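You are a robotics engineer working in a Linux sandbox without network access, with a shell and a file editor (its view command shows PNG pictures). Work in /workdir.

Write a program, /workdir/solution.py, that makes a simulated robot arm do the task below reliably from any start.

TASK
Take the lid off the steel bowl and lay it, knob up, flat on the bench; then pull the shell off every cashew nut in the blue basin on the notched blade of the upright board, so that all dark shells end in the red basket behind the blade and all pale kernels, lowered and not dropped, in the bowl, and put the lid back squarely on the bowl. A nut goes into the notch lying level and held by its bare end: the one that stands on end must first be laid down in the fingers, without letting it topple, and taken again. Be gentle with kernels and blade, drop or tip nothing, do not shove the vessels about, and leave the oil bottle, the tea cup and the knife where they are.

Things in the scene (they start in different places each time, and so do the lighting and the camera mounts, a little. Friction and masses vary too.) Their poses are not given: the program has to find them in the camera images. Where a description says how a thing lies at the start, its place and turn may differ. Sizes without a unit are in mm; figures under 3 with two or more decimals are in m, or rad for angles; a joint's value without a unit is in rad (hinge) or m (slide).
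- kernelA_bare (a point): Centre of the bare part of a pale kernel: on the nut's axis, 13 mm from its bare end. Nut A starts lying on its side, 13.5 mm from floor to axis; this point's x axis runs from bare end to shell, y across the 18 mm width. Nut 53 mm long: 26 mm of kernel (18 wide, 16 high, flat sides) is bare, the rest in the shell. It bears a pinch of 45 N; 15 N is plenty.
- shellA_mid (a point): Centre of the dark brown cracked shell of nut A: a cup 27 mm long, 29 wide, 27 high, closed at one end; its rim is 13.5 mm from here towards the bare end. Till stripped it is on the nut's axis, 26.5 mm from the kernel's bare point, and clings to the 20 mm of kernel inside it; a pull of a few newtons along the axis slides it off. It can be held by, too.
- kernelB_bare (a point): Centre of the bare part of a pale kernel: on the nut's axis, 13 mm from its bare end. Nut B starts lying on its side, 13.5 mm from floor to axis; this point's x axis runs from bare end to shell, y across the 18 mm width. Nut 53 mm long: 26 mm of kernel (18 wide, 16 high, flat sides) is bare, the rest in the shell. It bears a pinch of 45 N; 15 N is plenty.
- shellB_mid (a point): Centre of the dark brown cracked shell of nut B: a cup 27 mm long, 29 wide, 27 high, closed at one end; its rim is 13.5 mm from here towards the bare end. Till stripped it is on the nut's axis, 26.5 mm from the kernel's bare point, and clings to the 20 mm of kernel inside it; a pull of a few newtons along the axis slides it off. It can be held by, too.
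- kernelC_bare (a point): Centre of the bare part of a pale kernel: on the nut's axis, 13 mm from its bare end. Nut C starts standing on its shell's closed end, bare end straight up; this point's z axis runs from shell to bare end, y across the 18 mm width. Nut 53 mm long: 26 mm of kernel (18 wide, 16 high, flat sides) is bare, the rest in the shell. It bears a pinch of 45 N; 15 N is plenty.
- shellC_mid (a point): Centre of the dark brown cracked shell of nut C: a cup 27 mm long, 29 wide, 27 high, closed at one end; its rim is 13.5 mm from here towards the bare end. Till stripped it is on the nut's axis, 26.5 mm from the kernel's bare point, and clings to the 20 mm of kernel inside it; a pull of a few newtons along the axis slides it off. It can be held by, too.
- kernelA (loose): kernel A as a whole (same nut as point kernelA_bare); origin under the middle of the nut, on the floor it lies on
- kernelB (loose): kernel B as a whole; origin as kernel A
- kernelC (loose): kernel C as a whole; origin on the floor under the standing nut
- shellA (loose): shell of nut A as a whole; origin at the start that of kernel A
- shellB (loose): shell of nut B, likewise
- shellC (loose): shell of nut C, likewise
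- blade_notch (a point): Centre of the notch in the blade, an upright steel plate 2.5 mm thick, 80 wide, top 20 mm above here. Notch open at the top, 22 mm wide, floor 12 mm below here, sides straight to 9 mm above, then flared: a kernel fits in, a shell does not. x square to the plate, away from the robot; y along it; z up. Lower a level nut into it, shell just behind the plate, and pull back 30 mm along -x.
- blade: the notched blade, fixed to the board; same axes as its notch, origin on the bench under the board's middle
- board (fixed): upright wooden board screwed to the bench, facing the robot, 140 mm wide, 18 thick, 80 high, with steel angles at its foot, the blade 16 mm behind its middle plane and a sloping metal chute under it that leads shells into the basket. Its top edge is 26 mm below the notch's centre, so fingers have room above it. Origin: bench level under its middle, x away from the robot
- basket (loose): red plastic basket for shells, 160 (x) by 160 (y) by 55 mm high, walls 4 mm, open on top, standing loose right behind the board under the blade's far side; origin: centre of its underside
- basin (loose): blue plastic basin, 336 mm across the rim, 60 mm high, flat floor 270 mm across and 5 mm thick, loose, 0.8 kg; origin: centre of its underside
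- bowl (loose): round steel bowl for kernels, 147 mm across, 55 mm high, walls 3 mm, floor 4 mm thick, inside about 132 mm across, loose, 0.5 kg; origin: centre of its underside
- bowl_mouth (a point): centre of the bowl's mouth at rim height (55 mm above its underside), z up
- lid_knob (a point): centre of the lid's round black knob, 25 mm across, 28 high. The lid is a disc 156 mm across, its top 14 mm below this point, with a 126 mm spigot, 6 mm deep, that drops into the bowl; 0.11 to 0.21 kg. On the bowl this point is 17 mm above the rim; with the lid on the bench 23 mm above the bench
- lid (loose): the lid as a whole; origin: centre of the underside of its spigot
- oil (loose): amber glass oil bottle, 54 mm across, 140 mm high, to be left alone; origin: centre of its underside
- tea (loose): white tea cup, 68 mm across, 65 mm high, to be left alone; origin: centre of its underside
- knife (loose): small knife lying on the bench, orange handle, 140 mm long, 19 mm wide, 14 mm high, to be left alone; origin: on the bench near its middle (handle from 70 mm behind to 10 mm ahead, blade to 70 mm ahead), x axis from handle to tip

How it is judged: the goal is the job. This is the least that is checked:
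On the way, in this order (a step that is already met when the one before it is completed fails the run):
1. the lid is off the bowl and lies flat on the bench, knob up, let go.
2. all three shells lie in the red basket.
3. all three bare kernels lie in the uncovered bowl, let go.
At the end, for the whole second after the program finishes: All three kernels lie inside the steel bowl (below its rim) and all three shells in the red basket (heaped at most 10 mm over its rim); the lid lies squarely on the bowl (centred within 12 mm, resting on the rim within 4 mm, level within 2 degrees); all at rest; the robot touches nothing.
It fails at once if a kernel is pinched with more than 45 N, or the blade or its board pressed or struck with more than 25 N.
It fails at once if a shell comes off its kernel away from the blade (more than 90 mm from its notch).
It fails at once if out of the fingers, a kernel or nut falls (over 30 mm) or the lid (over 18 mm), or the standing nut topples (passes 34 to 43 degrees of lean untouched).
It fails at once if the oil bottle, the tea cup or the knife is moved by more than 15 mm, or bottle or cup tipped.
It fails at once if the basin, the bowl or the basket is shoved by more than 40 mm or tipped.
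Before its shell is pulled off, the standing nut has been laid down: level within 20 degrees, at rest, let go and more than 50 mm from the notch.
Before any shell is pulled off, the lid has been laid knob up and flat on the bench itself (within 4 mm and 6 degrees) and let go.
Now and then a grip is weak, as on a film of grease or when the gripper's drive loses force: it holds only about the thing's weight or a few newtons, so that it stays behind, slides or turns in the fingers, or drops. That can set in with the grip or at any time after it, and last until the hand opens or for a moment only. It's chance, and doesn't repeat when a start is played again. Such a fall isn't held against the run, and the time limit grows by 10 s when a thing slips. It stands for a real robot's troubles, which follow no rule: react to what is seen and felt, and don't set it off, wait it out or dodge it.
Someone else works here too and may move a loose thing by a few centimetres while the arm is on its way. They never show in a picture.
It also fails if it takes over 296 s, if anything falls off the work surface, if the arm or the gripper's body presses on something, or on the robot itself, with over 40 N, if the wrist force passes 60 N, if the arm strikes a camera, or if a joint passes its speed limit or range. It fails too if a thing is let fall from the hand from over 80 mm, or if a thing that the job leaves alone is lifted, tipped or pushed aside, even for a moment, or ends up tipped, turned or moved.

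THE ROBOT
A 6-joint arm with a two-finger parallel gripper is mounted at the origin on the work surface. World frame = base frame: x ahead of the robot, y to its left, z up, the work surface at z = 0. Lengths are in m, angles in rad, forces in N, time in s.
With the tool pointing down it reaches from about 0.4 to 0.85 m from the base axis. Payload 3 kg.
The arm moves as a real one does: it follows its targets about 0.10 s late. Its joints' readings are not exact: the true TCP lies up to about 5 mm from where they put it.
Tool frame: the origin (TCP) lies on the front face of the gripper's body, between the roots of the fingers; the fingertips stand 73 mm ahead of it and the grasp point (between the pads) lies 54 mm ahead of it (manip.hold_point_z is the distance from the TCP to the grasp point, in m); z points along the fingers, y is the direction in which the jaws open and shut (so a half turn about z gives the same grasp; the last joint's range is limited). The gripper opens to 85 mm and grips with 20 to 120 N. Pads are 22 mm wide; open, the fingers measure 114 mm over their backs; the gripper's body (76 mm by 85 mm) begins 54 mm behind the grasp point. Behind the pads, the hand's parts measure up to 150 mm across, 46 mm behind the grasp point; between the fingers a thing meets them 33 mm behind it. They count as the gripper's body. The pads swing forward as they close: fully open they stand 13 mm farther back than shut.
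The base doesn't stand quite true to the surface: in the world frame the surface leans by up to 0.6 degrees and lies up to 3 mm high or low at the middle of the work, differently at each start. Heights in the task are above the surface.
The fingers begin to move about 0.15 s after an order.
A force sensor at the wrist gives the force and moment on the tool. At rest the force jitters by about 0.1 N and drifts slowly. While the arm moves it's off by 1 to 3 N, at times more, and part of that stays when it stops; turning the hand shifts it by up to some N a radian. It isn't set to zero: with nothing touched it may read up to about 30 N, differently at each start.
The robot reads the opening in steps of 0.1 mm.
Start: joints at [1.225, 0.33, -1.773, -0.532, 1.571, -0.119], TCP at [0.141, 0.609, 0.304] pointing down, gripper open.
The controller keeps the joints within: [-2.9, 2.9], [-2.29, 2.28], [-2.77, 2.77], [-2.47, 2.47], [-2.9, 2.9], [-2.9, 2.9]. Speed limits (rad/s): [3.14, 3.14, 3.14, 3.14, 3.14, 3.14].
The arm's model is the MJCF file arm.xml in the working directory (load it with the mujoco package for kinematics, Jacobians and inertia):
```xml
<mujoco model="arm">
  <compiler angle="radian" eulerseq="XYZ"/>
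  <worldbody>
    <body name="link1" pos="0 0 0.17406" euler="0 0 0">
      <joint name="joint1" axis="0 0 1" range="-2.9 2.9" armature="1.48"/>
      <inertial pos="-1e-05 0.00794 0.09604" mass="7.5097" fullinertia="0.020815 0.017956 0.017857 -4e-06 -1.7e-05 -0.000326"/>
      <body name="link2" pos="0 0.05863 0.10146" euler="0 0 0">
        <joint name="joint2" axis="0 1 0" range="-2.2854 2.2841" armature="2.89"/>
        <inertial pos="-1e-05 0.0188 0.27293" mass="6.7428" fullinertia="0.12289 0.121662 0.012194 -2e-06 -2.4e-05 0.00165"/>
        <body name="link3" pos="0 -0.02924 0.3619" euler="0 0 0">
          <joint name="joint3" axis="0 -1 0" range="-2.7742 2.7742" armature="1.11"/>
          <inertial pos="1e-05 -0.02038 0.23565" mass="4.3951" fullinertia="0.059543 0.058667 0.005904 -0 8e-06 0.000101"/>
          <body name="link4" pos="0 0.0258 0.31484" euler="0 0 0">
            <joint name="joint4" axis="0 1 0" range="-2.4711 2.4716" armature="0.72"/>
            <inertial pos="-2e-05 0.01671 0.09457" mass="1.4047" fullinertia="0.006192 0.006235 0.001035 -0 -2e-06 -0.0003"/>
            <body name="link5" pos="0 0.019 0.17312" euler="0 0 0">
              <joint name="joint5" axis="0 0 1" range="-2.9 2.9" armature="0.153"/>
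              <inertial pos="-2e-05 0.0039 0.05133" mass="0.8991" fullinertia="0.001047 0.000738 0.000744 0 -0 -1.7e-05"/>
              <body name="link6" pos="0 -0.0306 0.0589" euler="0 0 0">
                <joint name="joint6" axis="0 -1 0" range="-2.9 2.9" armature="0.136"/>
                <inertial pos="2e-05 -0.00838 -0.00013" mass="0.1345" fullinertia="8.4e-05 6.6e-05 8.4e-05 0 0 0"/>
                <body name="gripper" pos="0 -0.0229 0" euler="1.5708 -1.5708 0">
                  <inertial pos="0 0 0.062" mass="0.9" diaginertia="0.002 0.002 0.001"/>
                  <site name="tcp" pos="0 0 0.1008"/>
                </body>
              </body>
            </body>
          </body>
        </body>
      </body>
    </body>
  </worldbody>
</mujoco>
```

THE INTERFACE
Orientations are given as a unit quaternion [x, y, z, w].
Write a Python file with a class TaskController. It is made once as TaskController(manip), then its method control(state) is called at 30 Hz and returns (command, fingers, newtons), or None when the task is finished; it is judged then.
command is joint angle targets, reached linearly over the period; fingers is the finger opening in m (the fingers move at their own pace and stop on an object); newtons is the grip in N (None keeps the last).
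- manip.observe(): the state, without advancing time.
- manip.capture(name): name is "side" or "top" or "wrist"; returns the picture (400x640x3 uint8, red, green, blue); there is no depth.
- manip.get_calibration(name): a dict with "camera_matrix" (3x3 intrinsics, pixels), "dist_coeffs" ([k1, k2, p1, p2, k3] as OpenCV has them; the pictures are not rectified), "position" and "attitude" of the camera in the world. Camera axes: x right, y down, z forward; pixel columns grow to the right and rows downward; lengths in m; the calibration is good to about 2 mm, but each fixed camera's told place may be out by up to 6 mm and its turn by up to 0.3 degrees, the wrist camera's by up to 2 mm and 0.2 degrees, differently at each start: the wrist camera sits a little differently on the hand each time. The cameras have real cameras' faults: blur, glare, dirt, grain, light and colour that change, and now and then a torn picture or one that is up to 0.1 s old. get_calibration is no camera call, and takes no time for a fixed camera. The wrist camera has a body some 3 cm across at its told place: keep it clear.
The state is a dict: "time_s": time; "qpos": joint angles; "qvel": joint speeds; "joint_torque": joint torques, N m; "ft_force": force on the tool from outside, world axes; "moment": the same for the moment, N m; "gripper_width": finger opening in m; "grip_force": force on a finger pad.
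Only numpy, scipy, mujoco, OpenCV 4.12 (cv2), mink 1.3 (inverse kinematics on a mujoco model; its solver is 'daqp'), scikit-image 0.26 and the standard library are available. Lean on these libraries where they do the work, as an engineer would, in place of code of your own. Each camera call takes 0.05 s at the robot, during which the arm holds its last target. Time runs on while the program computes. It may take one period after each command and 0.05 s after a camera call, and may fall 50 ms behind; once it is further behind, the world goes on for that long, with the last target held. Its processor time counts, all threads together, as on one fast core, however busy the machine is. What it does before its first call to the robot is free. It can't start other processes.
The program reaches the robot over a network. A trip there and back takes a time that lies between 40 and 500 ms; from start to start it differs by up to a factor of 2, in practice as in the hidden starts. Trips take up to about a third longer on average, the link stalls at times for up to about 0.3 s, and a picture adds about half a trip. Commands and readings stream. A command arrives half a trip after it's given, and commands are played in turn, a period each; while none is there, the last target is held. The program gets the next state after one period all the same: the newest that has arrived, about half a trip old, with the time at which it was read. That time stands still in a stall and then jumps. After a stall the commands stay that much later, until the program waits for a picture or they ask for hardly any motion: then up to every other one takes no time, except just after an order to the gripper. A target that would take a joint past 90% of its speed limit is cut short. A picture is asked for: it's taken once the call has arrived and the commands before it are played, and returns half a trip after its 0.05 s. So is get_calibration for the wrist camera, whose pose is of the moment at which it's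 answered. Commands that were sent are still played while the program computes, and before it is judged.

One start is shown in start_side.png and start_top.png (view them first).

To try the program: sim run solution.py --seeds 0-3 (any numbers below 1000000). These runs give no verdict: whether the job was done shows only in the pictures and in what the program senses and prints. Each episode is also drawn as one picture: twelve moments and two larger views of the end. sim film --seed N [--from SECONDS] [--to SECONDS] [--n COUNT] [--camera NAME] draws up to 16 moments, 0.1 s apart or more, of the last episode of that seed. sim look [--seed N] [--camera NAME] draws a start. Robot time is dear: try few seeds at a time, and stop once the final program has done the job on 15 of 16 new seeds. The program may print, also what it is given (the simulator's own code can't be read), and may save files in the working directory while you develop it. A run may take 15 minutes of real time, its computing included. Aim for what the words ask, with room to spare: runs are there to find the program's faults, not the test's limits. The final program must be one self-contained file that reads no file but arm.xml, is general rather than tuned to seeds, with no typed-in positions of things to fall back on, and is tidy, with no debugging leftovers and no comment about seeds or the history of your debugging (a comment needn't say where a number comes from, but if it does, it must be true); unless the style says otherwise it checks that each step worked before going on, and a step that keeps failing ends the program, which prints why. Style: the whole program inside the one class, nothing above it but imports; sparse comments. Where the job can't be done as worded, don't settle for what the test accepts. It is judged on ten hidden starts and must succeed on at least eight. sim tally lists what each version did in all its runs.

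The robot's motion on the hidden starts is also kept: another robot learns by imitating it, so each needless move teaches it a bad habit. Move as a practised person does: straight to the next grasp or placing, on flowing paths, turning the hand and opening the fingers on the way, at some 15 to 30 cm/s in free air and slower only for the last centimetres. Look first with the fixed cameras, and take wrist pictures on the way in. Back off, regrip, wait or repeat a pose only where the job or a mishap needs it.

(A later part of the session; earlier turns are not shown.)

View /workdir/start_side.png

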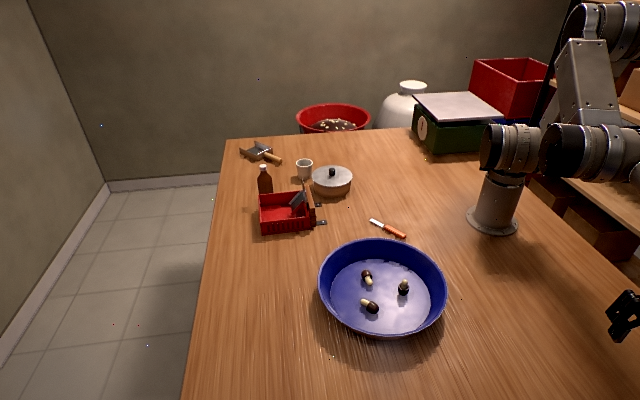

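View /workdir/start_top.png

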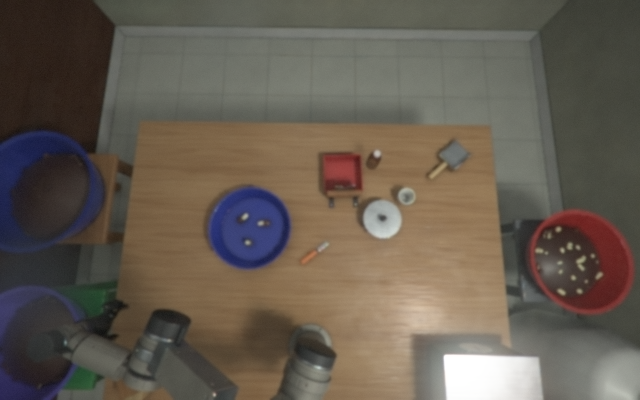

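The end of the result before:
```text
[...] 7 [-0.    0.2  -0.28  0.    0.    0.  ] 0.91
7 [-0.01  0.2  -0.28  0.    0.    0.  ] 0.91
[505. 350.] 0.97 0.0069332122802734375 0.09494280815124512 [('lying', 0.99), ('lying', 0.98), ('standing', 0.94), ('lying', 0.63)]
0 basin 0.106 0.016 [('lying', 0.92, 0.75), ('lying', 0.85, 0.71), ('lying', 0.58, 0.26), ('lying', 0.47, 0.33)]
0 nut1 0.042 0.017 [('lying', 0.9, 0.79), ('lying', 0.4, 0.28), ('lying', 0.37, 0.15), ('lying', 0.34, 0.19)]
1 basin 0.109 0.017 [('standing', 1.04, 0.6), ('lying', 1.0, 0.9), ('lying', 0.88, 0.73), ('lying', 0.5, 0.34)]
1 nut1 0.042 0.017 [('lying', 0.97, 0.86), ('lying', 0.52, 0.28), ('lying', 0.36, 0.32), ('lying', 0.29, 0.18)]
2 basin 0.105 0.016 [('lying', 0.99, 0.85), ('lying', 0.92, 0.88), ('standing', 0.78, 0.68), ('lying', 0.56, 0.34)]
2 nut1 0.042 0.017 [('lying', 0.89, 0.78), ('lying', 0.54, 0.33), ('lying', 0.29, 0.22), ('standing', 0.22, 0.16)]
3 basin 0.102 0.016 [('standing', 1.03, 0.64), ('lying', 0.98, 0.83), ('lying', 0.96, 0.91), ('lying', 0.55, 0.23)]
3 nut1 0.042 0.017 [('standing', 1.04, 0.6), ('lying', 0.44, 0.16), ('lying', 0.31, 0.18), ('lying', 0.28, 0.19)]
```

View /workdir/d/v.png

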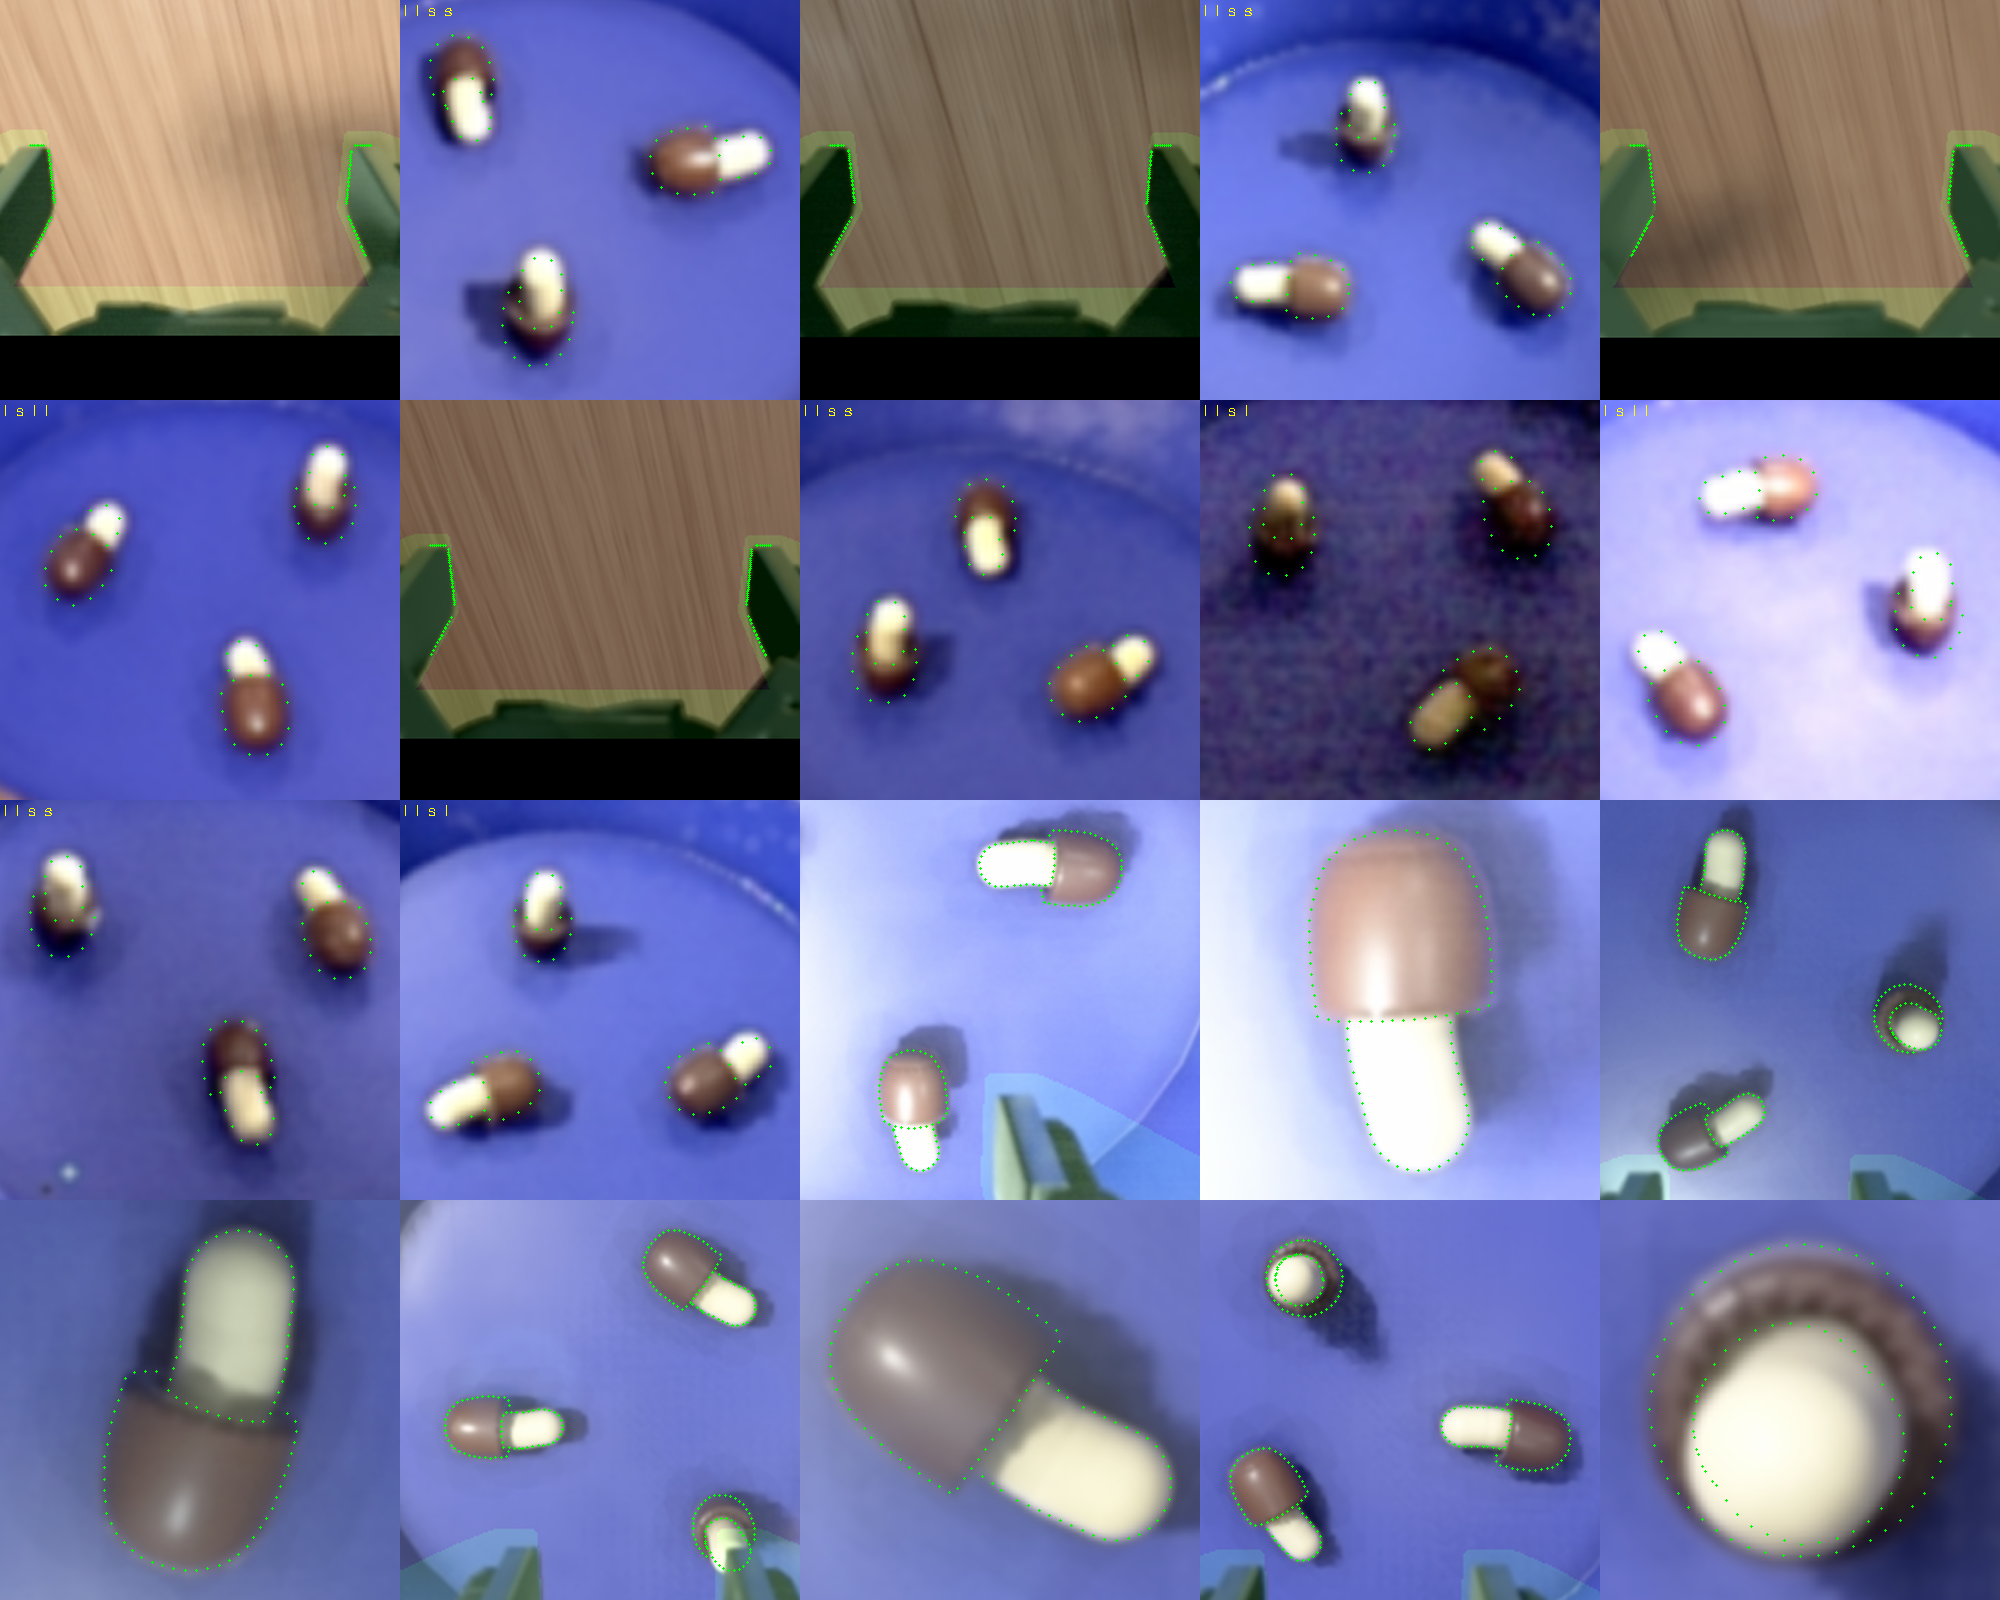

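```bash
cd /workdir; rm -f dev/p2_tmp.py; ls dev
cat > dev/p4_motion.py <<'E'

    # ---- motion ----

    def forward(self, q):
        self.data.qpos[:] = q
        mujoco.mj_kinematics(self.model, self.data)
        axes = self.data.site_xmat[0].reshape(3, 3).copy()
        return self.data.site_xpos[0] + self.TIP * axes[:, 2], axes

    @staticmethod
    def hand_axes(pose):
        return Rotation.from_euler("ZXY", [pose[3], np.pi, pose[4]]).as_matrix()

    def inverse(self, pose, q, steps=2):
        axes = self.hand_axes(pose)
        self.task.set_target(mink.SE3.from_rotation_and_translation(
            mink.SO3.from_matrix(axes), pose[:3] - self.TIP * axes[:, 2]))
        self.config.update(q)
        for _ in range(steps):
            self.config.integrate_inplace(mink.solve_ik(self.config, [self.task], 1, "daqp", 1e-5, limits=[]), 1)
        return self.config.q

    def reachable(self, pose):
        q = self.q
        for share in (0.25, 0.5, 0.75, 1):
            q = self.inverse(self.pose + share * (pose - self.pose), q, 3)
        miss = np.linalg.norm(self.forward(q)[0] - pose[:3])
        return (miss < 0.001 and q[2] < -0.45 and self.data.body("link4").xpos[2] > 0.1
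                and np.all(abs(q) < self.model.jnt_range[:, 1] - 0.02))

    @staticmethod
    def wrap(angle, period=2 * np.pi):
        return (angle + period / 2) % period - period / 2

    @staticmethod
    def heading(yaw):
        return np.array([np.cos(yaw), np.sin(yaw), 0.0])

    def outward(self, point):
        """The hand's yaw above this point with the last joint in the middle of its range."""
        offset = sum(self.model.body(f"link{i}").pos[1] for i in range(2, 6))
        return np.arctan2(point[1], point[0]) - np.arcsin(offset / np.hypot(point[0], point[1]))

    def hand_yaw(self, point, yaw):
        return self.outward(point) + np.clip(self.wrap(yaw - self.outward(point)), -2.87, 2.87)

    @staticmethod
    def above(pose, height):
        return pose + np.array([0, 0, height, 0, 0])

    def tick(self):
        yield
        if self.held_width and self.state["gripper_width"] < self.held_width - 0.007:
            self.held_width = None
            self.lost_at = self.forward(self.state["qpos"])[0]

    def pause(self, seconds):
        for _ in range(round(seconds / self.DT)):
            yield from self.tick()

    def glide(self, *legs, guard=None, blend=0.55):
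        """Flows through (pose, speed) legs. With a guard in N, the last leg ends at a contact and returns True."""
        poses = np.array([self.pose] + [pose for pose, _ in legs])
        lengths = np.linalg.norm(np.diff(poses, axis=0) * (1, 1, 1, 0.15, 0.2), axis=1)
        times = np.r_[0, np.cumsum(lengths / [speed for _, speed in legs] + 1e-6)]
        window = np.hanning(round(blend / self.DT) + 2)[1:-1]
        clock = np.arange(2 - len(window), times[-1] / self.DT + len(window)) * self.DT
        path = np.stack([np.convolve(np.interp(clock, times, column), window / window.sum(), "valid")
                         for column in poses.T], 1)
        armed = (times[-2] + blend / 2) / self.DT if len(legs) > 1 else 0
        carrying, forces = self.held_width, [np.array(self.state["ft_force"])]
        for i, pose in enumerate(np.vstack([path] + [path[-1]] * (5 if guard else 0))):
            step, self.pose = pose - self.pose, pose
            self.q = self.inverse(pose, self.q)
            yield from self.tick()
            if carrying and not self.held_width:
                for share in np.linspace(0.9, 0.1, 6):
                    self.pose = self.pose + share * step
                    self.q = self.inverse(self.pose, self.q)
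                    yield
                raise self.Mishap("it slipped out of the fingers")
            forces.append(np.array(self.state["ft_force"]))
            if guard and i >= armed and np.linalg.norm(forces[-1] - np.median(forces[-16:], 0)) > guard:
                self.pose = np.r_[self.forward(self.state["qpos"])[0], pose[3:]]
                self.q = self.inverse(self.pose, self.q)
                yield from self.pause(0.15)
                return True
        return False

    def grip(self, width, newtons=20.0):
        self.opening, self.newtons = 0.0, newtons
        before, widths = self.state["gripper_width"], []
        for _ in range(60):
            yield
            widths.append(self.state["gripper_width"])
            if len(widths) > 4 and widths[-1] < before - 0.002 and np.ptp(widths[-4:]) < 0.0003:
                break
        if not width - 0.004 < widths[-1] < width + 0.008:
            raise self.Mishap(f"the fingers closed to {widths[-1] * 1000:.1f} mm")
        self.held_width = min(width, widths[-1])

    def release(self, opening):
        self.opening, self.held_width = opening, None
        for _ in range(45):
            yield
            if self.state["gripper_width"] > opening - 0.003:
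                break

    def look(self, name="wrist", settle=0.13):
        yield from self.pause(settle)
        image = self.manip.capture(name)
        self.state = self.manip.observe()
        return self.make_view(name, image, self.state["qpos"], self.state["gripper_width"])

    def see(self, finder, *arguments, camera="wrist", settle=0.13):
        """Runs a finder on a fresh picture, and on another if that one was no good."""
        for _ in range(2):
            self.view = yield from self.look(camera, settle)
            found = finder(self.view, *arguments)
            if found is not None:
                return found
        return None
E
cat > dev/p2_find.py <<'E'
    # ---- finding things ----

    def level(self, point):
        """The bench's height near a point, as the arm's joint readings have it."""
        known = np.array(self.levels + [(9, 9, 0)])
        weights = 1 / (np.sum((known[:, :2] - point[:2]) ** 2, 1) + 0.08 ** 2) ** 2
        return weights @ known[:, 2] / weights.sum()

    def in_board(self, point):
        return (point[:3] - self.board[:3]) @ self.turn(self.board)

    def floor(self, point):
        x, y, _ = self.in_board(point)
        if np.linalg.norm((point[:2] - self.basin[:2])) < 0.15:
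            return self.BASIN_FLOOR
        if np.linalg.norm(point[:2] - self.bowl[:2]) < 0.07 or (0 < x < 0.16 and abs(y) < 0.08):
            return self.VESSEL_FLOOR
        if np.linalg.norm(point[:2] - self.lid[:2]) < 0.078:
            return self.LID_ON_BENCH
        return 0.0

    def survey(self, view):
        """Rough places of basin, board and lid from the top camera."""
        grid, uv = self.plan_view(view, np.array([0.55, 0, self.RIM_Z]), 160, 0.004)
        reach = abs(np.linalg.norm(grid[..., :2], axis=2) - 0.6) < 0.3
        reach &= grid[..., 0] > 0.2
        tone = self.sample(view["tone"], uv)
        tone -= np.median(tone[reach], 0)
        blue = tone[..., 1] - tone[..., 0]

        def roundest(layer, radius):
            r = np.hypot(*np.mgrid[-50:51, -50:51]) * 0.004
            inside, around = r < radius, (r > radius) & (r < radius + 0.02)
            score = cv2.filter2D(layer, -1, inside / inside.sum() - around / around.sum()) * reach
            return np.r_[grid.reshape(-1, 3)[score.argmax()], 0, 0, 0]

        basin = roundest(blue, 0.168)
        lid = roundest(blue * (np.linalg.norm(grid - basin[:3], axis=2) > 0.2), 0.078)
        labels, _ = ndimage.label((tone[..., 0] > 0.25) & reach)
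        red = labels == 1 + np.argmax(np.bincount(labels.ravel(), minlength=2)[1:])
        centre, size, angle = cv2.minAreaRect(grid[red][:, :2].astype(np.float32))
        yaw = self.wrap(np.radians(angle), np.pi / 2)
        board = np.r_[centre, self.NOTCH_Z, yaw, 0, 0]
        board[:3] -= 0.075 * self.heading(yaw)
        lid, match = self.fit(view, "lid", lid, (0.005, 0.005, 0, 0, 0, 0), (2, 2))
        return (basin, board, lid) if match > 0.45 and 0.12 < min(size) and max(size) < 0.2 else None

    def free_spot(self, view):
        """The nearest patch of bare bench beside the bowl that the lid can be carried straight to."""
        grid, uv = self.plan_view(view, np.r_[self.bowl[:2], 0.01], 100, 0.004)
        tone = self.sample(view["tone"], uv)
        tone -= np.median(tone, (0, 1))
        detail = np.linalg.norm(tone - cv2.GaussianBlur(tone, (0, 0), 4), axis=2)
        clutter = np.maximum(np.linalg.norm(tone[..., :2], axis=2) / 0.2, detail / 0.08)
        away = np.linalg.norm(grid - grid[100, 100], axis=2)
        clutter = np.clip(clutter - 0.6, 0, 1) * (away > 0.095)
        cover = cv2.filter2D(clutter.astype(np.float32), -1, (np.hypot(*np.mgrid[-27:28, -27:28]) < 27) / 100)
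        radius = np.linalg.norm(grid[..., :2], axis=2)
        halfway = cover[np.ix_(*[50 + np.arange(201) // 2] * 2)]
        to_board = np.linalg.norm(self.in_board(grid.reshape(-1, 3)[:, None].T[:, 0].T)[:, :2], axis=1) if False else \
            np.linalg.norm(grid[..., :2] - self.board[:2], axis=2)
        cost = cover + 0.3 * halfway + 4 * away + 10 * np.maximum(0, 0.3 - to_board)
        cost[(away < 0.185) | (away > 0.28) | (radius < 0.42) | (radius > 0.75)] = np.inf
        return grid.reshape(-1, 3)[cost.argmin(), :2]

    def guesses(self, point, names):
        floor = self.floor(point) + self.level(point)
        turns = {"lying": np.arange(24) * np.pi / 12, "kernel": np.arange(12) * np.pi / 12, "standing": [0]}
        return [(name, np.r_[point[:2], floor + self.RISE[name], yaw, np.pi / 2 * (name == "standing"), 0])
                for name in names for yaw in turns[name]]

    def find_nuts(self, view):
        """Rough poses of the three nuts from the side camera."""
        centre = self.scan(view, [("basin", self.basin)], 0.06, 0.004, 0.18)[0][1]
        matches = self.scan(view, self.guesses(centre, ("lying", "standing")), 0.115, 0.002, 0.05, 3)
        return [(name, pose) for name, pose, _ in matches] if matches[-1][2] > 0.6 else None

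    def refine(self, view, name, pose):
        floor = self.floor(pose)
        pose = np.r_[self.onto(view, pose[:3], floor + self.level(pose) + self.RISE[name]), pose[3:]]
        if name == "standing":
            spread, column, turns = (0.005, 0.005, 0.0015, 1, 0, 0), 3, np.arange(6) * np.pi / 3
        else:
            spread, column, turns = (0.005, 0.005, 0.004, 0.2, 0, 0.3), 5, np.arange(4) * np.pi / 2
        pose, match = self.fit(view, name, pose, spread, (6, 4, 2))
        if match < 0.3:
            return pose, match
        fits = [self.fit(view, name, pose + turn * np.eye(6)[column], spread, (3, 2, 2)) for turn in turns]
        return max(fits, key=lambda fit: fit[1])

    def find_piece(self, view, point, names, radius=0.06):
        """The nut or kernel nearest a point, as (name, pose)."""
        matches = self.scan(view, self.guesses(point, names), radius, 0.002, 0.05, 3)
        for name, pose, score in sorted(matches, key=lambda m: np.linalg.norm(m[1][:2] - point[:2]) - 0.1 * m[2]):
            if score > 0.55:
                pose, match = self.refine(view, name, pose)
                if match > 0.55:
                    return name, pose
        return None

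    def find_lid(self, view, guess):
        _, pose, _ = self.scan(view, [("lid", guess)], 0.08, 0.003, 0.09)[0]
        pose, match = self.fit(view, "lid", pose, (0.02, 0.02, 0.02, 0, 0.2, 0.2), (14, 8, 5, 3, 2))
        return pose if match > 0.6 else None

    def find_bowl(self, view):
        _, pose, _ = self.scan(view, [("bowl", self.bowl)], 0.06, 0.002, 0.085)[0]
        pose, match = self.fit(view, "bowl", pose, (0.005, 0.005, 0, 0, 0, 0), (4, 2, 2))
        return pose if match > 0.45 else None

    def find_board(self, view):
        if self.board_known:
            starts = [self.board]
        else:
            guess = np.r_[self.board[:2], self.NOTCH_Z + self.level(self.board), self.board[3:]]
            starts = [self.scan(view, [("board", guess + (0, 0, 0, turn, 0, 0))], 0.03, 0.001, 0.08)[0]
                      for turn in np.radians(np.arange(-6, 7, 2))]
            starts = [pose for _, pose, _ in sorted(starts, key=lambda m: -m[2])[:3]]
        fits = [self.fit(view, "board", pose, (0.003, 0.003, 0.003, 0.03, 0, 0), (4, 3, 2, 2)) for pose in starts]
        pose, match = max(fits, key=lambda fit: fit[1])
        return pose if match > 0.45 else None

    def held_pose(self, view, offset):
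        """World pose of a thing that lies level at an offset (ahead, left, up) from the fingertips."""
        axes = view["axes"] * (1, -1, -1)
        return np.r_[view["tip"] + axes @ offset, Rotation.from_matrix(axes).as_euler("ZYX")]

    def find_held(self, view, name, offset):
        start = self.held_pose(view, offset)
        spread = (0.003, 0.003, 0.001, 0.1, 0.1, 0.3)
        fits = [self.fit(view, name, start + (0, 0, 0, 0, 0, roll), spread, (8, 4, 2, 2))
                for roll in (self.held_roll, self.held_roll + np.pi)]
        pose, match = max(fits, key=lambda fit: fit[1])
        return pose if match > 0.5 else None

E
python - <<'E'
s=open('/workdir/dev/p2_find.py').read()
a=s.index("        to_board = np.linalg.norm(self.in_board"); b=s.index("        cost = cover")
s=s[:a]+"        to_board = np.linalg.norm(grid[..., :2] - self.board[:2], axis=2)\n"+s[b:]
open('/workdir/dev/p2_find.py','w').write(s)
E
cat > dev/p1_task.py <<'E'
    # ---- the job ----

    def run(self):
        yield from self.look_round()
        yield from self.lid_off()
        for slot in self.SLOTS:
            self.nuts.sort(key=lambda nut: (nut[0] == "standing", np.linalg.norm(nut[1][:2] - self.board[:2])))
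            name, pose = self.nuts.pop(0)
            name, pose = yield from self.approach(name, pose)
            if name == "standing":
                pose = yield from self.lay_down(pose)
                name, pose = yield from self.approach("lying", pose)
            yield from self.pick(name, pose)
            yield from self.strip()
            yield from self.deposit(slot)
        yield from self.lid_on()

    def look_round(self):
        self.view = yield from self.look(settle=0)
        on_hand = dict(self.view, **self.cameras["wrist"], clear=np.ones_like(self.view["clear"]))
        shift, match = self.fit(on_hand, "pads", np.zeros(6), (0.002, 0.002, 0.002, 0, 0, 0), (8, 5, 3, 2))
        if match > 0.6:
            self.cameras["wrist"]["p"] -= shift[:3]
        found = yield from self.see(self.survey, camera="top", settle=0)
        if found is None:
            raise RuntimeError("the top camera does not show the basin, the basket and the lid")
        self.basin, self.board, self.lid = found
        self.bowl, self.board_known = self.lid.copy(), False
        self.spot = self.free_spot(self.view)
        self.nuts = yield from self.see(self.find_nuts, camera="side", settle=0)
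        if self.nuts is None:
            raise RuntimeError("the side camera does not show three nuts")

    def route(self, goal, rise=0.0):
        """Legs to a goal: straight up by rise, then across, over the blade and the bottle if they are in the way."""
        start = self.above(self.pose, rise)
        legs = [(start, self.NEAR * 1.6)] if rise > 0 else []
        line = np.linspace(start, goal, 21)
        x, y, _ = ((line[:, :3] - self.board[:3]) @ self.turn(self.board)).T
        close = np.flatnonzero((x > -0.11) & (abs(y) < 0.15) & (line[:, 2] < 0.17))
        for i in sorted({*close[:1], *close[-1:]} - {0, 20}):
            legs.append((np.r_[line[i, :2], max(0.165, line[i, 2]), line[i, 3:]], self.FAST))
        return legs + [(goal, self.FAST)]

    def rise_to(self, height):
        return max(0.0, height - self.pose[2])

    def take_lid(self, yaw):
        self.opening = 0.055
        hover = np.r_[self.lid[:2], self.lid[2] + 0.085, yaw, 0]
        yield from self.glide(*self.route(hover, self.rise_to(0.1)))
        lid = yield from self.see(self.find_lid, self.lid)
        if lid is None:
            raise self.Mishap("the lid is not in sight")
        self.lid = lid
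        grasp = np.r_[lid[:2], lid[2] + 0.006, yaw, 0]
        yield from self.glide((self.above(grasp, 0.04), self.FAST * 0.6), (grasp, self.NEAR), guard=10, blend=0.4)
        yield from self.grip(0.025, 40.0)

    def lid_yaw(self):
        across = np.arctan2(*(self.bowl[:2] - self.lid[:2] if self.lid[2] < 0.03 else self.bowl[:2] - self.spot)[::-1]) + np.pi / 2
        return self.outward(self.bowl) + self.wrap(across - self.outward(self.bowl), np.pi)

    def lid_off(self):
        yield from self.take_lid(self.outward(self.lid))
        self.levels.append((*self.lid[:2], self.lid[2] - self.LID_ON_BOWL))
        self.bowl = np.r_[self.lid[:2], self.lid[2] - self.LID_ON_BOWL + self.RIM_Z, 0, 0, 0]
        lifted = self.above(self.pose, 0.03)
        down = np.r_[self.spot, self.level(self.spot) + self.LID_ON_BENCH + 0.006, self.pose[3], 0]
        over = np.r_[down[:2], lifted[2] - 0.005, down[3:]]
        yield from self.glide((lifted, self.NEAR), (over, self.FAST * 0.8), (self.above(down, 0.01), self.NEAR * 1.5),
                              (self.above(down, -0.008), self.SLOW * 0.7), guard=4)
        self.lid = np.r_[self.pose[:2], self.pose[2] - 0.006, 0, 0, 0]
        yield from self.release(0.045)

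    def grasp_pose(self, name, pose):
        if name == "kernel":
            yaw = self.outward(pose) + self.wrap(pose[3] - self.outward(pose), np.pi)
            return np.r_[pose[:2] - 0.003 * self.heading(pose[3])[:2] - 0.017 * self.heading(yaw)[:2], pose[2] - 0.004, yaw, 0]
        if name == "standing":
            yaw = self.outward(pose)
            return np.r_[pose[:2] - 0.05 * self.heading(yaw)[:2], pose[2] - 0.012, yaw, 0]
        point = pose[:3] - self.GRIP_BACK * self.heading(pose[3])
        return np.r_[point[:2], point[2] - 0.007, self.hand_yaw(point, pose[3]), 0]

    def approach(self, name, pose):
        self.opening = 0.042
        hover = self.above(self.grasp_pose(name, pose), 0.07)
        yield from self.glide(*self.route(hover, self.rise_to(0.08)))
        found = yield from self.see(self.find_piece, pose, ("lying", "standing"))
        if found is None:
            raise self.Mishap("no nut in sight")
        name, pose = found
        self.basin = self.scan(self.view, [("basin", self.basin)], 0.06, 0.004, 0.18)[0][1]
        if name == "lying":
            self.levels.append((*pose[:2], pose[2] - self.RISE[name] - self.floor(pose)))
        return found

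    def pick(self, name, pose):
        grasp = self.grasp_pose(name, pose)
        self.held_roll = pose[5]
        if (yield from self.glide((self.above(grasp, 0.035), self.FAST * 0.6), (self.above(grasp, 0.02), self.FAST * 0.5),
                                  (grasp, self.NEAR * 0.7), guard=8, blend=0.4)):
            raise self.Mishap("the fingers met something on the way down")
        yield from self.grip(0.018)

    def standing_grasp(self, pose):
        options = []
        for quarter in range(4):
            yaw = self.outward(pose) + self.wrap(pose[3] + quarter * np.pi / 2 - self.outward(pose))
            grasp = np.r_[pose[:2], pose[2] + 0.012, yaw, -self.STAND_TILT]
            x, y, _ = self.in_board(pose[:3] + 0.17 * self.heading(yaw))
            cramped = -0.09 < x and abs(y) < 0.13
            options.append((4 * cramped + 2 * (quarter % 2) + abs(yaw - self.outward(pose)), grasp))
        for _, grasp in sorted(options, key=lambda option: option[0]):
            if self.reachable(grasp) and self.reachable(self.above(grasp, 0.03)):
                return grasp
        raise self.Mishap("the standing nut is out of reach")

    def lay_down(self, pose):
        grasp = self.standing_grasp(pose)
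        back = np.r_[-0.045 * self.hand_axes(grasp)[:, 2], 0, 0]
        yield from self.glide((grasp + back, self.FAST))
        found = yield from self.see(self.find_piece, pose, ("standing",))
        if found is None:
            raise self.Mishap("the standing nut is out of sight")
        grasp[:2] = found[1][:2]
        yield from self.glide((grasp + back * 0.6, self.NEAR), (grasp, self.NEAR * 0.7), guard=8, blend=0.4)
        yield from self.grip(0.018)
        side = np.sign(grasp[3] - self.outward(grasp))
        yaw = self.outward(self.basin) + side * max(np.pi / 2, abs(grasp[3] - self.outward(grasp)))
        point = self.basin[:2] + 0.015 * self.heading(yaw)[:2]
        down = np.r_[point, self.level(point) + self.BASIN_FLOOR + self.RISE["lying"], yaw, np.pi / 2 - self.STAND_TILT]
        yield from self.glide((self.above(grasp, 0.02), self.NEAR), (self.above(down, 0.025), self.FAST),
                              (self.above(down, 0.008), self.NEAR), (self.above(down, -0.002), self.SLOW * 0.7), guard=3)
        yield from self.release(0.042)
        return np.r_[down[:3] + 0.012 * self.heading(yaw), yaw, 0, 0]

    def at_board(self, ahead, left, up):
        return np.r_[self.place((ahead, left, up), self.board), self.board[3], 0]

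    def strip(self):
        hover = self.at_board(-0.04, 0, 0.045)
        beside = self.at_board(-0.065, 0.12, 0.045)
        start = self.above(self.pose, self.rise_to(0.085))
        share = np.linalg.norm(beside[:2] - start[:2]) / (np.linalg.norm(beside[:2] - start[:2]) + 0.1)
        beside[3] = start[3] + share * (hover[3] - start[3])
        yield from self.glide((self.above(self.pose, 0.015), self.NEAR), (start, self.FAST * 0.8), (beside, self.FAST), (hover, self.FAST))
        offset = (self.GRIP_BACK, 0, 0.007)
        nut = yield from self.see(self.find_held, "lying", offset)
        if nut is None:
            raise self.Mishap("the nut does not lie level in the fingers")
        board = self.find_board(self.without(self.view, "lying", nut))
        if board is None:
            raise self.Mishap("the blade is not in sight")
        self.board, self.board_known = board, True
        ahead, left, up = (nut[:3] - self.view["tip"]) @ self.view["axes"] * (1, -1, -1)
        print("held", np.round([ahead * 1000, left * 1000, up * 1000], 1), np.degrees(nut - self.held_pose(self.view, offset))[3:].round(1))
        x = -(ahead + 0.011) / 2
        if (yield from self.glide((self.at_board(x, 0, 0.036), self.NEAR), (self.at_board(x, 0, 0.022), self.NEAR * 0.7),
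                                  (self.at_board(x, 0, -0.007), self.SLOW), guard=6, blend=0.35)):
            raise self.Mishap("the nut does not go into the notch")
        yield from self.glide((self.at_board(-ahead - 0.029, 0, -0.007), self.SLOW), guard=20, blend=0.25)
        kernel = yield from self.see(self.find_held, "kernel", offset)
        print("kernel", kernel is not None)

    def deposit(self, slot):
        yaw = self.outward(self.bowl)
        axes = self.turn(np.r_[0, 0, 0, yaw, 0, 0])
        hover = np.r_[self.bowl[:3] + axes @ (slot[0] - 0.02, slot[1], 0.055), yaw, 0]
        clear = self.at_board(-0.075, -0.04, 0.02)
        yield from self.glide((clear, self.FAST * 0.7), (hover, self.FAST))
        bowl = yield from self.see(lambda view: self.find_bowl(
            self.without(view, "kernel", self.held_pose(view, (self.GRIP_BACK, 0, 0.007)))))
        if bowl is None:
            raise self.Mishap("the bowl is not in sight")
        self.bowl = bowl
        down = np.r_[bowl[:3] + axes @ (*slot, self.VESSEL_FLOOR - self.RIM_Z + 0.003), yaw, 0]
        yield from self.glide((self.above(down, 0.065), self.FAST * 0.6), (self.above(down, 0.015), self.FAST * 0.5),
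                              (down, self.SLOW * 1.3), guard=4, blend=0.4)
        yield from self.release(0.026)
        yield from self.glide((self.above(self.pose, 0.06), self.FAST * 0.6))

    def lid_on(self):
        yaw = self.lid_yaw()
        yield from self.take_lid(yaw)
        way = (self.bowl[:2] - self.pose[:2]) / np.linalg.norm(self.bowl[:2] - self.pose[:2])
        height = self.bowl[2] + 0.03
        yield from self.glide((np.r_[self.pose[:2], height, yaw, 0], self.NEAR * 1.5),
                              (np.r_[self.bowl[:2] - 0.06 * way, height, yaw, 0], self.FAST * 0.8))
        view = yield from self.look()
        lid, match = self.fit(view, "lid", self.held_pose(view, (0, 0, -0.006)), (0.003, 0.003, 0.003, 0, 0.05, 0.05), (10, 5, 2, 2))
        bowl = self.find_bowl(self.without(view, "lid", lid))
        print("lid", lid - self.held_pose(view, (0, 0, -0.006)), bowl - self.bowl)
        self.bowl = bowl
        down = np.r_[bowl[:3] + view["tip"] - lid[:3] + (0, 0, 0.003), yaw, 0]
        yield from self.glide((self.above(down, 0.018), self.NEAR * 1.3), (self.above(down, 0.01), self.NEAR * 0.6),
                              (self.above(down, -0.004), self.SLOW * 0.7), guard=4, blend=0.4)
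        print("seat", self.pose - down)
        yield from self.release(0.055)
        yield from self.glide((self.above(self.pose, 0.085), self.FAST * 0.6))
        lid = yield from self.see(self.find_lid, self.bowl + (0, 0, 0.003, 0, 0, 0))
        print("end", lid - self.bowl)

E
cat > dev/dbg.py <<'E'
import sys,pickle,time,numpy as np,traceback
sys.path.insert(0,'/workdir')
import solution
np.set_printoptions(precision=4,suppress=True,linewidth=170)
class TaskController(solution.TaskController):
    def __init__(s,m):
        s.L=dict(views=[],log=[],fits=[],ev=[]); super().__init__(m)
        s.key='%.5f'%s.cameras['side']['p'][0]; print('key',s.key)
        for n in ('take_lid','lid_off','approach','pick','lay_down','strip','deposit','lid_on','grip','release','search','recover'):
            if hasattr(s,n): s.wrapg(n)
        for n in [a for a in dir(s) if a.startswith('find_')]+['survey']: s.wrapf(n)
    def wrapg(s,n):
        f=getattr(s,n)
        def g(*a,**k):
            s.L['ev'].append((s.state['time_s'],n))
            try: r=yield from f(*a,**k)
            except s.Mishap as e:
                if not hasattr(e,'seen'): e.seen=1; print('%.1f MISHAP in %s: %s'%(s.state['time_s'],n,e))
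                raise
            if n=='grip': s.L['ev'].append((s.state['time_s'],'w=%.1f'%(1000*s.state['gripper_width'])))
            return r
        setattr(s,n,g)
    def wrapf(s,n):
        f=getattr(s,n)
        def g(v,*a,**k):
            t=time.process_time(); s.cur=[]; r=f(v,*a,**k)
            s.L['fits'].append(dict(i=len(s.L['views'])-1,n=n,a=a,r=r,cpu=time.process_time()-t,all=s.cur,board=getattr(s,'board',None),basin=getattr(s,'basin',None),bowl=getattr(s,'bowl',None),lid=getattr(s,'lid',None),levels=list(s.levels))); return r
        setattr(s,n,g)
    cur=[]
    def fit(s,v,n,*a,**k):
        r=super().fit(v,n,*a,**k); s.cur.append((n,*r)); return r
    def make_view(s,n,im,q,w):
        s.L['views'].append((n,im,q,w,s.state['time_s'])); return super().make_view(n,im,q,w)
    def control(s,st):
        try: r=super().control(st)
        except Exception: traceback.print_exc(file=sys.stdout); r=None
        s.L['log'].append(np.r_[st['time_s'],st['qpos'],s.q,st['ft_force'],st['gripper_width'],st['grip_force'],s.pose,s.opening,st['moment']])
        if r is None:
            s.L['cams']=s.cameras; pickle.dump(s.L,open('/workdir/d/run_%s.pkl'%s.key,'wb'))
            print(' '.join(n if n[:2]=='w=' else '%s@%.0f'%(n,t) for t,n in s.L['ev'] if n not in('grip','release')))
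        return r
E
cat > dev/show.py <<'E'
from off import *
def load(k):
    L=pickle.load(open(f'd/run_{k}.pkl','rb')); c=ctl(0); c.cameras=L['cams']; return L,c
def tiles(k,only=None,t0=0,t1=999,zoom=3,S=400):
    L,c=load(k); dr=[]
    for f in L['fits']:
        if only and f['n'] not in only: continue
        w=L['views'][f['i']]
        if not t0<=w[4]<=t1: continue
        v=c.make_view(*w[:4]); r=f['r']
        best=max(f['all'],key=lambda a:a[2]) if f['all'] else None
        it=r if f['n']=='find_nuts' and r else [best[:2]] if best else []
        dr.append(draw(c,v,it,'%.1f %s %s %.2f %dms'%(w[4],f['n'][5:],'ok' if r is not None else 'NONE',best[2] if best else 0,f['cpu']*1000),S=S,zoom=zoom))
    return dr
def plot(k,t0=0,t1=999):
    L,c=load(k); A=np.array(L['log']); A=A[(A[:,0]>=t0)&(A[:,0]<=t1)]; t=A[:,0]
    P=np.array([c.forward(q)[0] for q in A[:,1:7]]); sp=np.r_[0,np.linalg.norm(np.diff(A[:,18:21],axis=0),axis=1)*30]
    rows=[('F',A[:,13:16]-A[0,13:16]),('width mm, grip N',np.c_[A[:,16]*1000,A[:,17]]),('err mm',np.clip((P-A[:,18:21])*1000,-4,4)),('z, speed',np.c_[P[:,2],sp])]
    out=[]
    for n,Y in rows:
        im=np.full((260,1900,3),255,'u1'); lo,hi=Y.min(),Y.max(); X=lambda t_:((t_-t[0])/(t[-1]-t[0])*1880+10)
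        for tt in range(int(t[0])+1,int(t[-1])+1): cv2.line(im,(int(X(tt)),0),(int(X(tt)),260),(225,225,225)); (tt%5==0 or t[-1]-t[0]<20) and cv2.putText(im,str(tt),(int(X(tt)),255),0,.4,(0,0,0))
        y0=int(250-(0-lo)/(hi-lo)*240); cv2.line(im,(0,y0),(1900,y0),(180,180,180))
        for y,col in zip(Y.T,[(220,0,0),(0,150,0),(0,0,220)]): cv2.polylines(im,[np.c_[X(t),250-(y-lo)/(hi-lo)*240].astype('i4')],False,col)
        cv2.putText(im,'%s %.3f..%.3f'%(n,lo,hi),(5,14),0,.5,(0,0,0)); out.append(im)
    for j,(tt,n) in enumerate(L['ev']):
        if t[0]<=tt<=t[-1]: cv2.putText(out[1],n,(int(X(tt)),40+14*(j%4)),0,.4,(120,0,120))
    cv2.imwrite('d/p.png',np.vstack(out)[...,::-1])
if __name__=='__main__':
    a=[float(x) for x in sys.argv[2:]]; sheet(tiles(sys.argv[1],None,*a),5); plot(sys.argv[1],*a)
E
python dev/off.py && time sim run dev/dbg.py --seeds 0-1
```

```text
base.py
ex1.py
fit0.py
fit1.py
fit2.py
fit3.py
g.py
off.py
p0_head.py
p3_vision.py
probe.py
t1.py
v1.py
v2.py
v3.py
seed 0: ran (78.98 s, 0.58 s of it while the program computed)
  peaks (forces smoothed over 0.04 s; joint_speed as a share of its limit): {'wrist_N': 51.11, 'joint_speed': 0.85}
  printed:
    key 0.68586
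    held [21.9 -0.   8.2] [-0.1  0.9 -5.7]
    kernel False
    held [21.6 -0.1  7. ] [  0.4  -2.2 -15.3]
    kernel True
    held [21.8  0.5  8.3] [  3.   -8.3 205.7]
    kernel False
    lid [ 0.0003  0.0004 -0.0009  0.      0.0394 -0.0018] [-0.0007  0.0003  0.      0.      0.      0.    ]
    seat [ 0.0008 -0.0002  0.0003  0.      0.    ]
    end [ 0.0029 -0.0019  0.0037  0.     -0.0058  0.0201]
    lid_off@1 take_lid@1 w=23.7 approach@10 pick@14 w=17.4 strip@16 deposit@22 approach@27 pick@31 w=17.5 strip@32 deposit@39 approach@44 lay_down@47 w=18.2 approach@53 pick@55 w=17.5 strip@57 deposit@64 lid_on@69 take_lid@69 w=23.6
seed 1: ran (78.44 s, 0.52 s of it while the program computed)
  peaks (forces smoothed over 0.04 s; joint_speed as a share of its limit): {'wrist_N': 47.17, 'joint_speed': 0.42}
  printed:
    key 0.69155
    held [20.9  0.2  9.4] [ 1.7 -0.6 -4.8]
    kernel True
    held [21.1  0.2  9.8] [ 1.7  0.3 -6.1]
    kernel True
    held [21.3 -0.2 11.1] [ -0.3  -1.6 175.8]
    kernel True
    lid [ 0.0001  0.0003 -0.0008  0.      0.0226 -0.0052] [-0.      0.0012  0.      0.      0.      0.    ]
    seat [-0.0007  0.0004  0.0057 -0.      0.    ]
    end [ 0.0013 -0.001   0.0042  0.     -0.0034  0.0043]
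    lid_off@0 take_lid@0 w=23.7 approach@10 pick@14 w=17.4 strip@16 deposit@23 approach@28 pick@32 w=17.5 strip@34 deposit@40 approach@45 lay_down@48 w=18.7 approach@54 pick@56 w=17.5 strip@58 deposit@64 lid_on@69 take_lid@69 w=23.6
seed 0 drawn, picture: /workdir/pics/film_14_0.png
seed 1 drawn, picture: /workdir/pics/film_14_1.png
2 run

real	1m28.283s
user	0m0.025s
sys	0m0.005s
```

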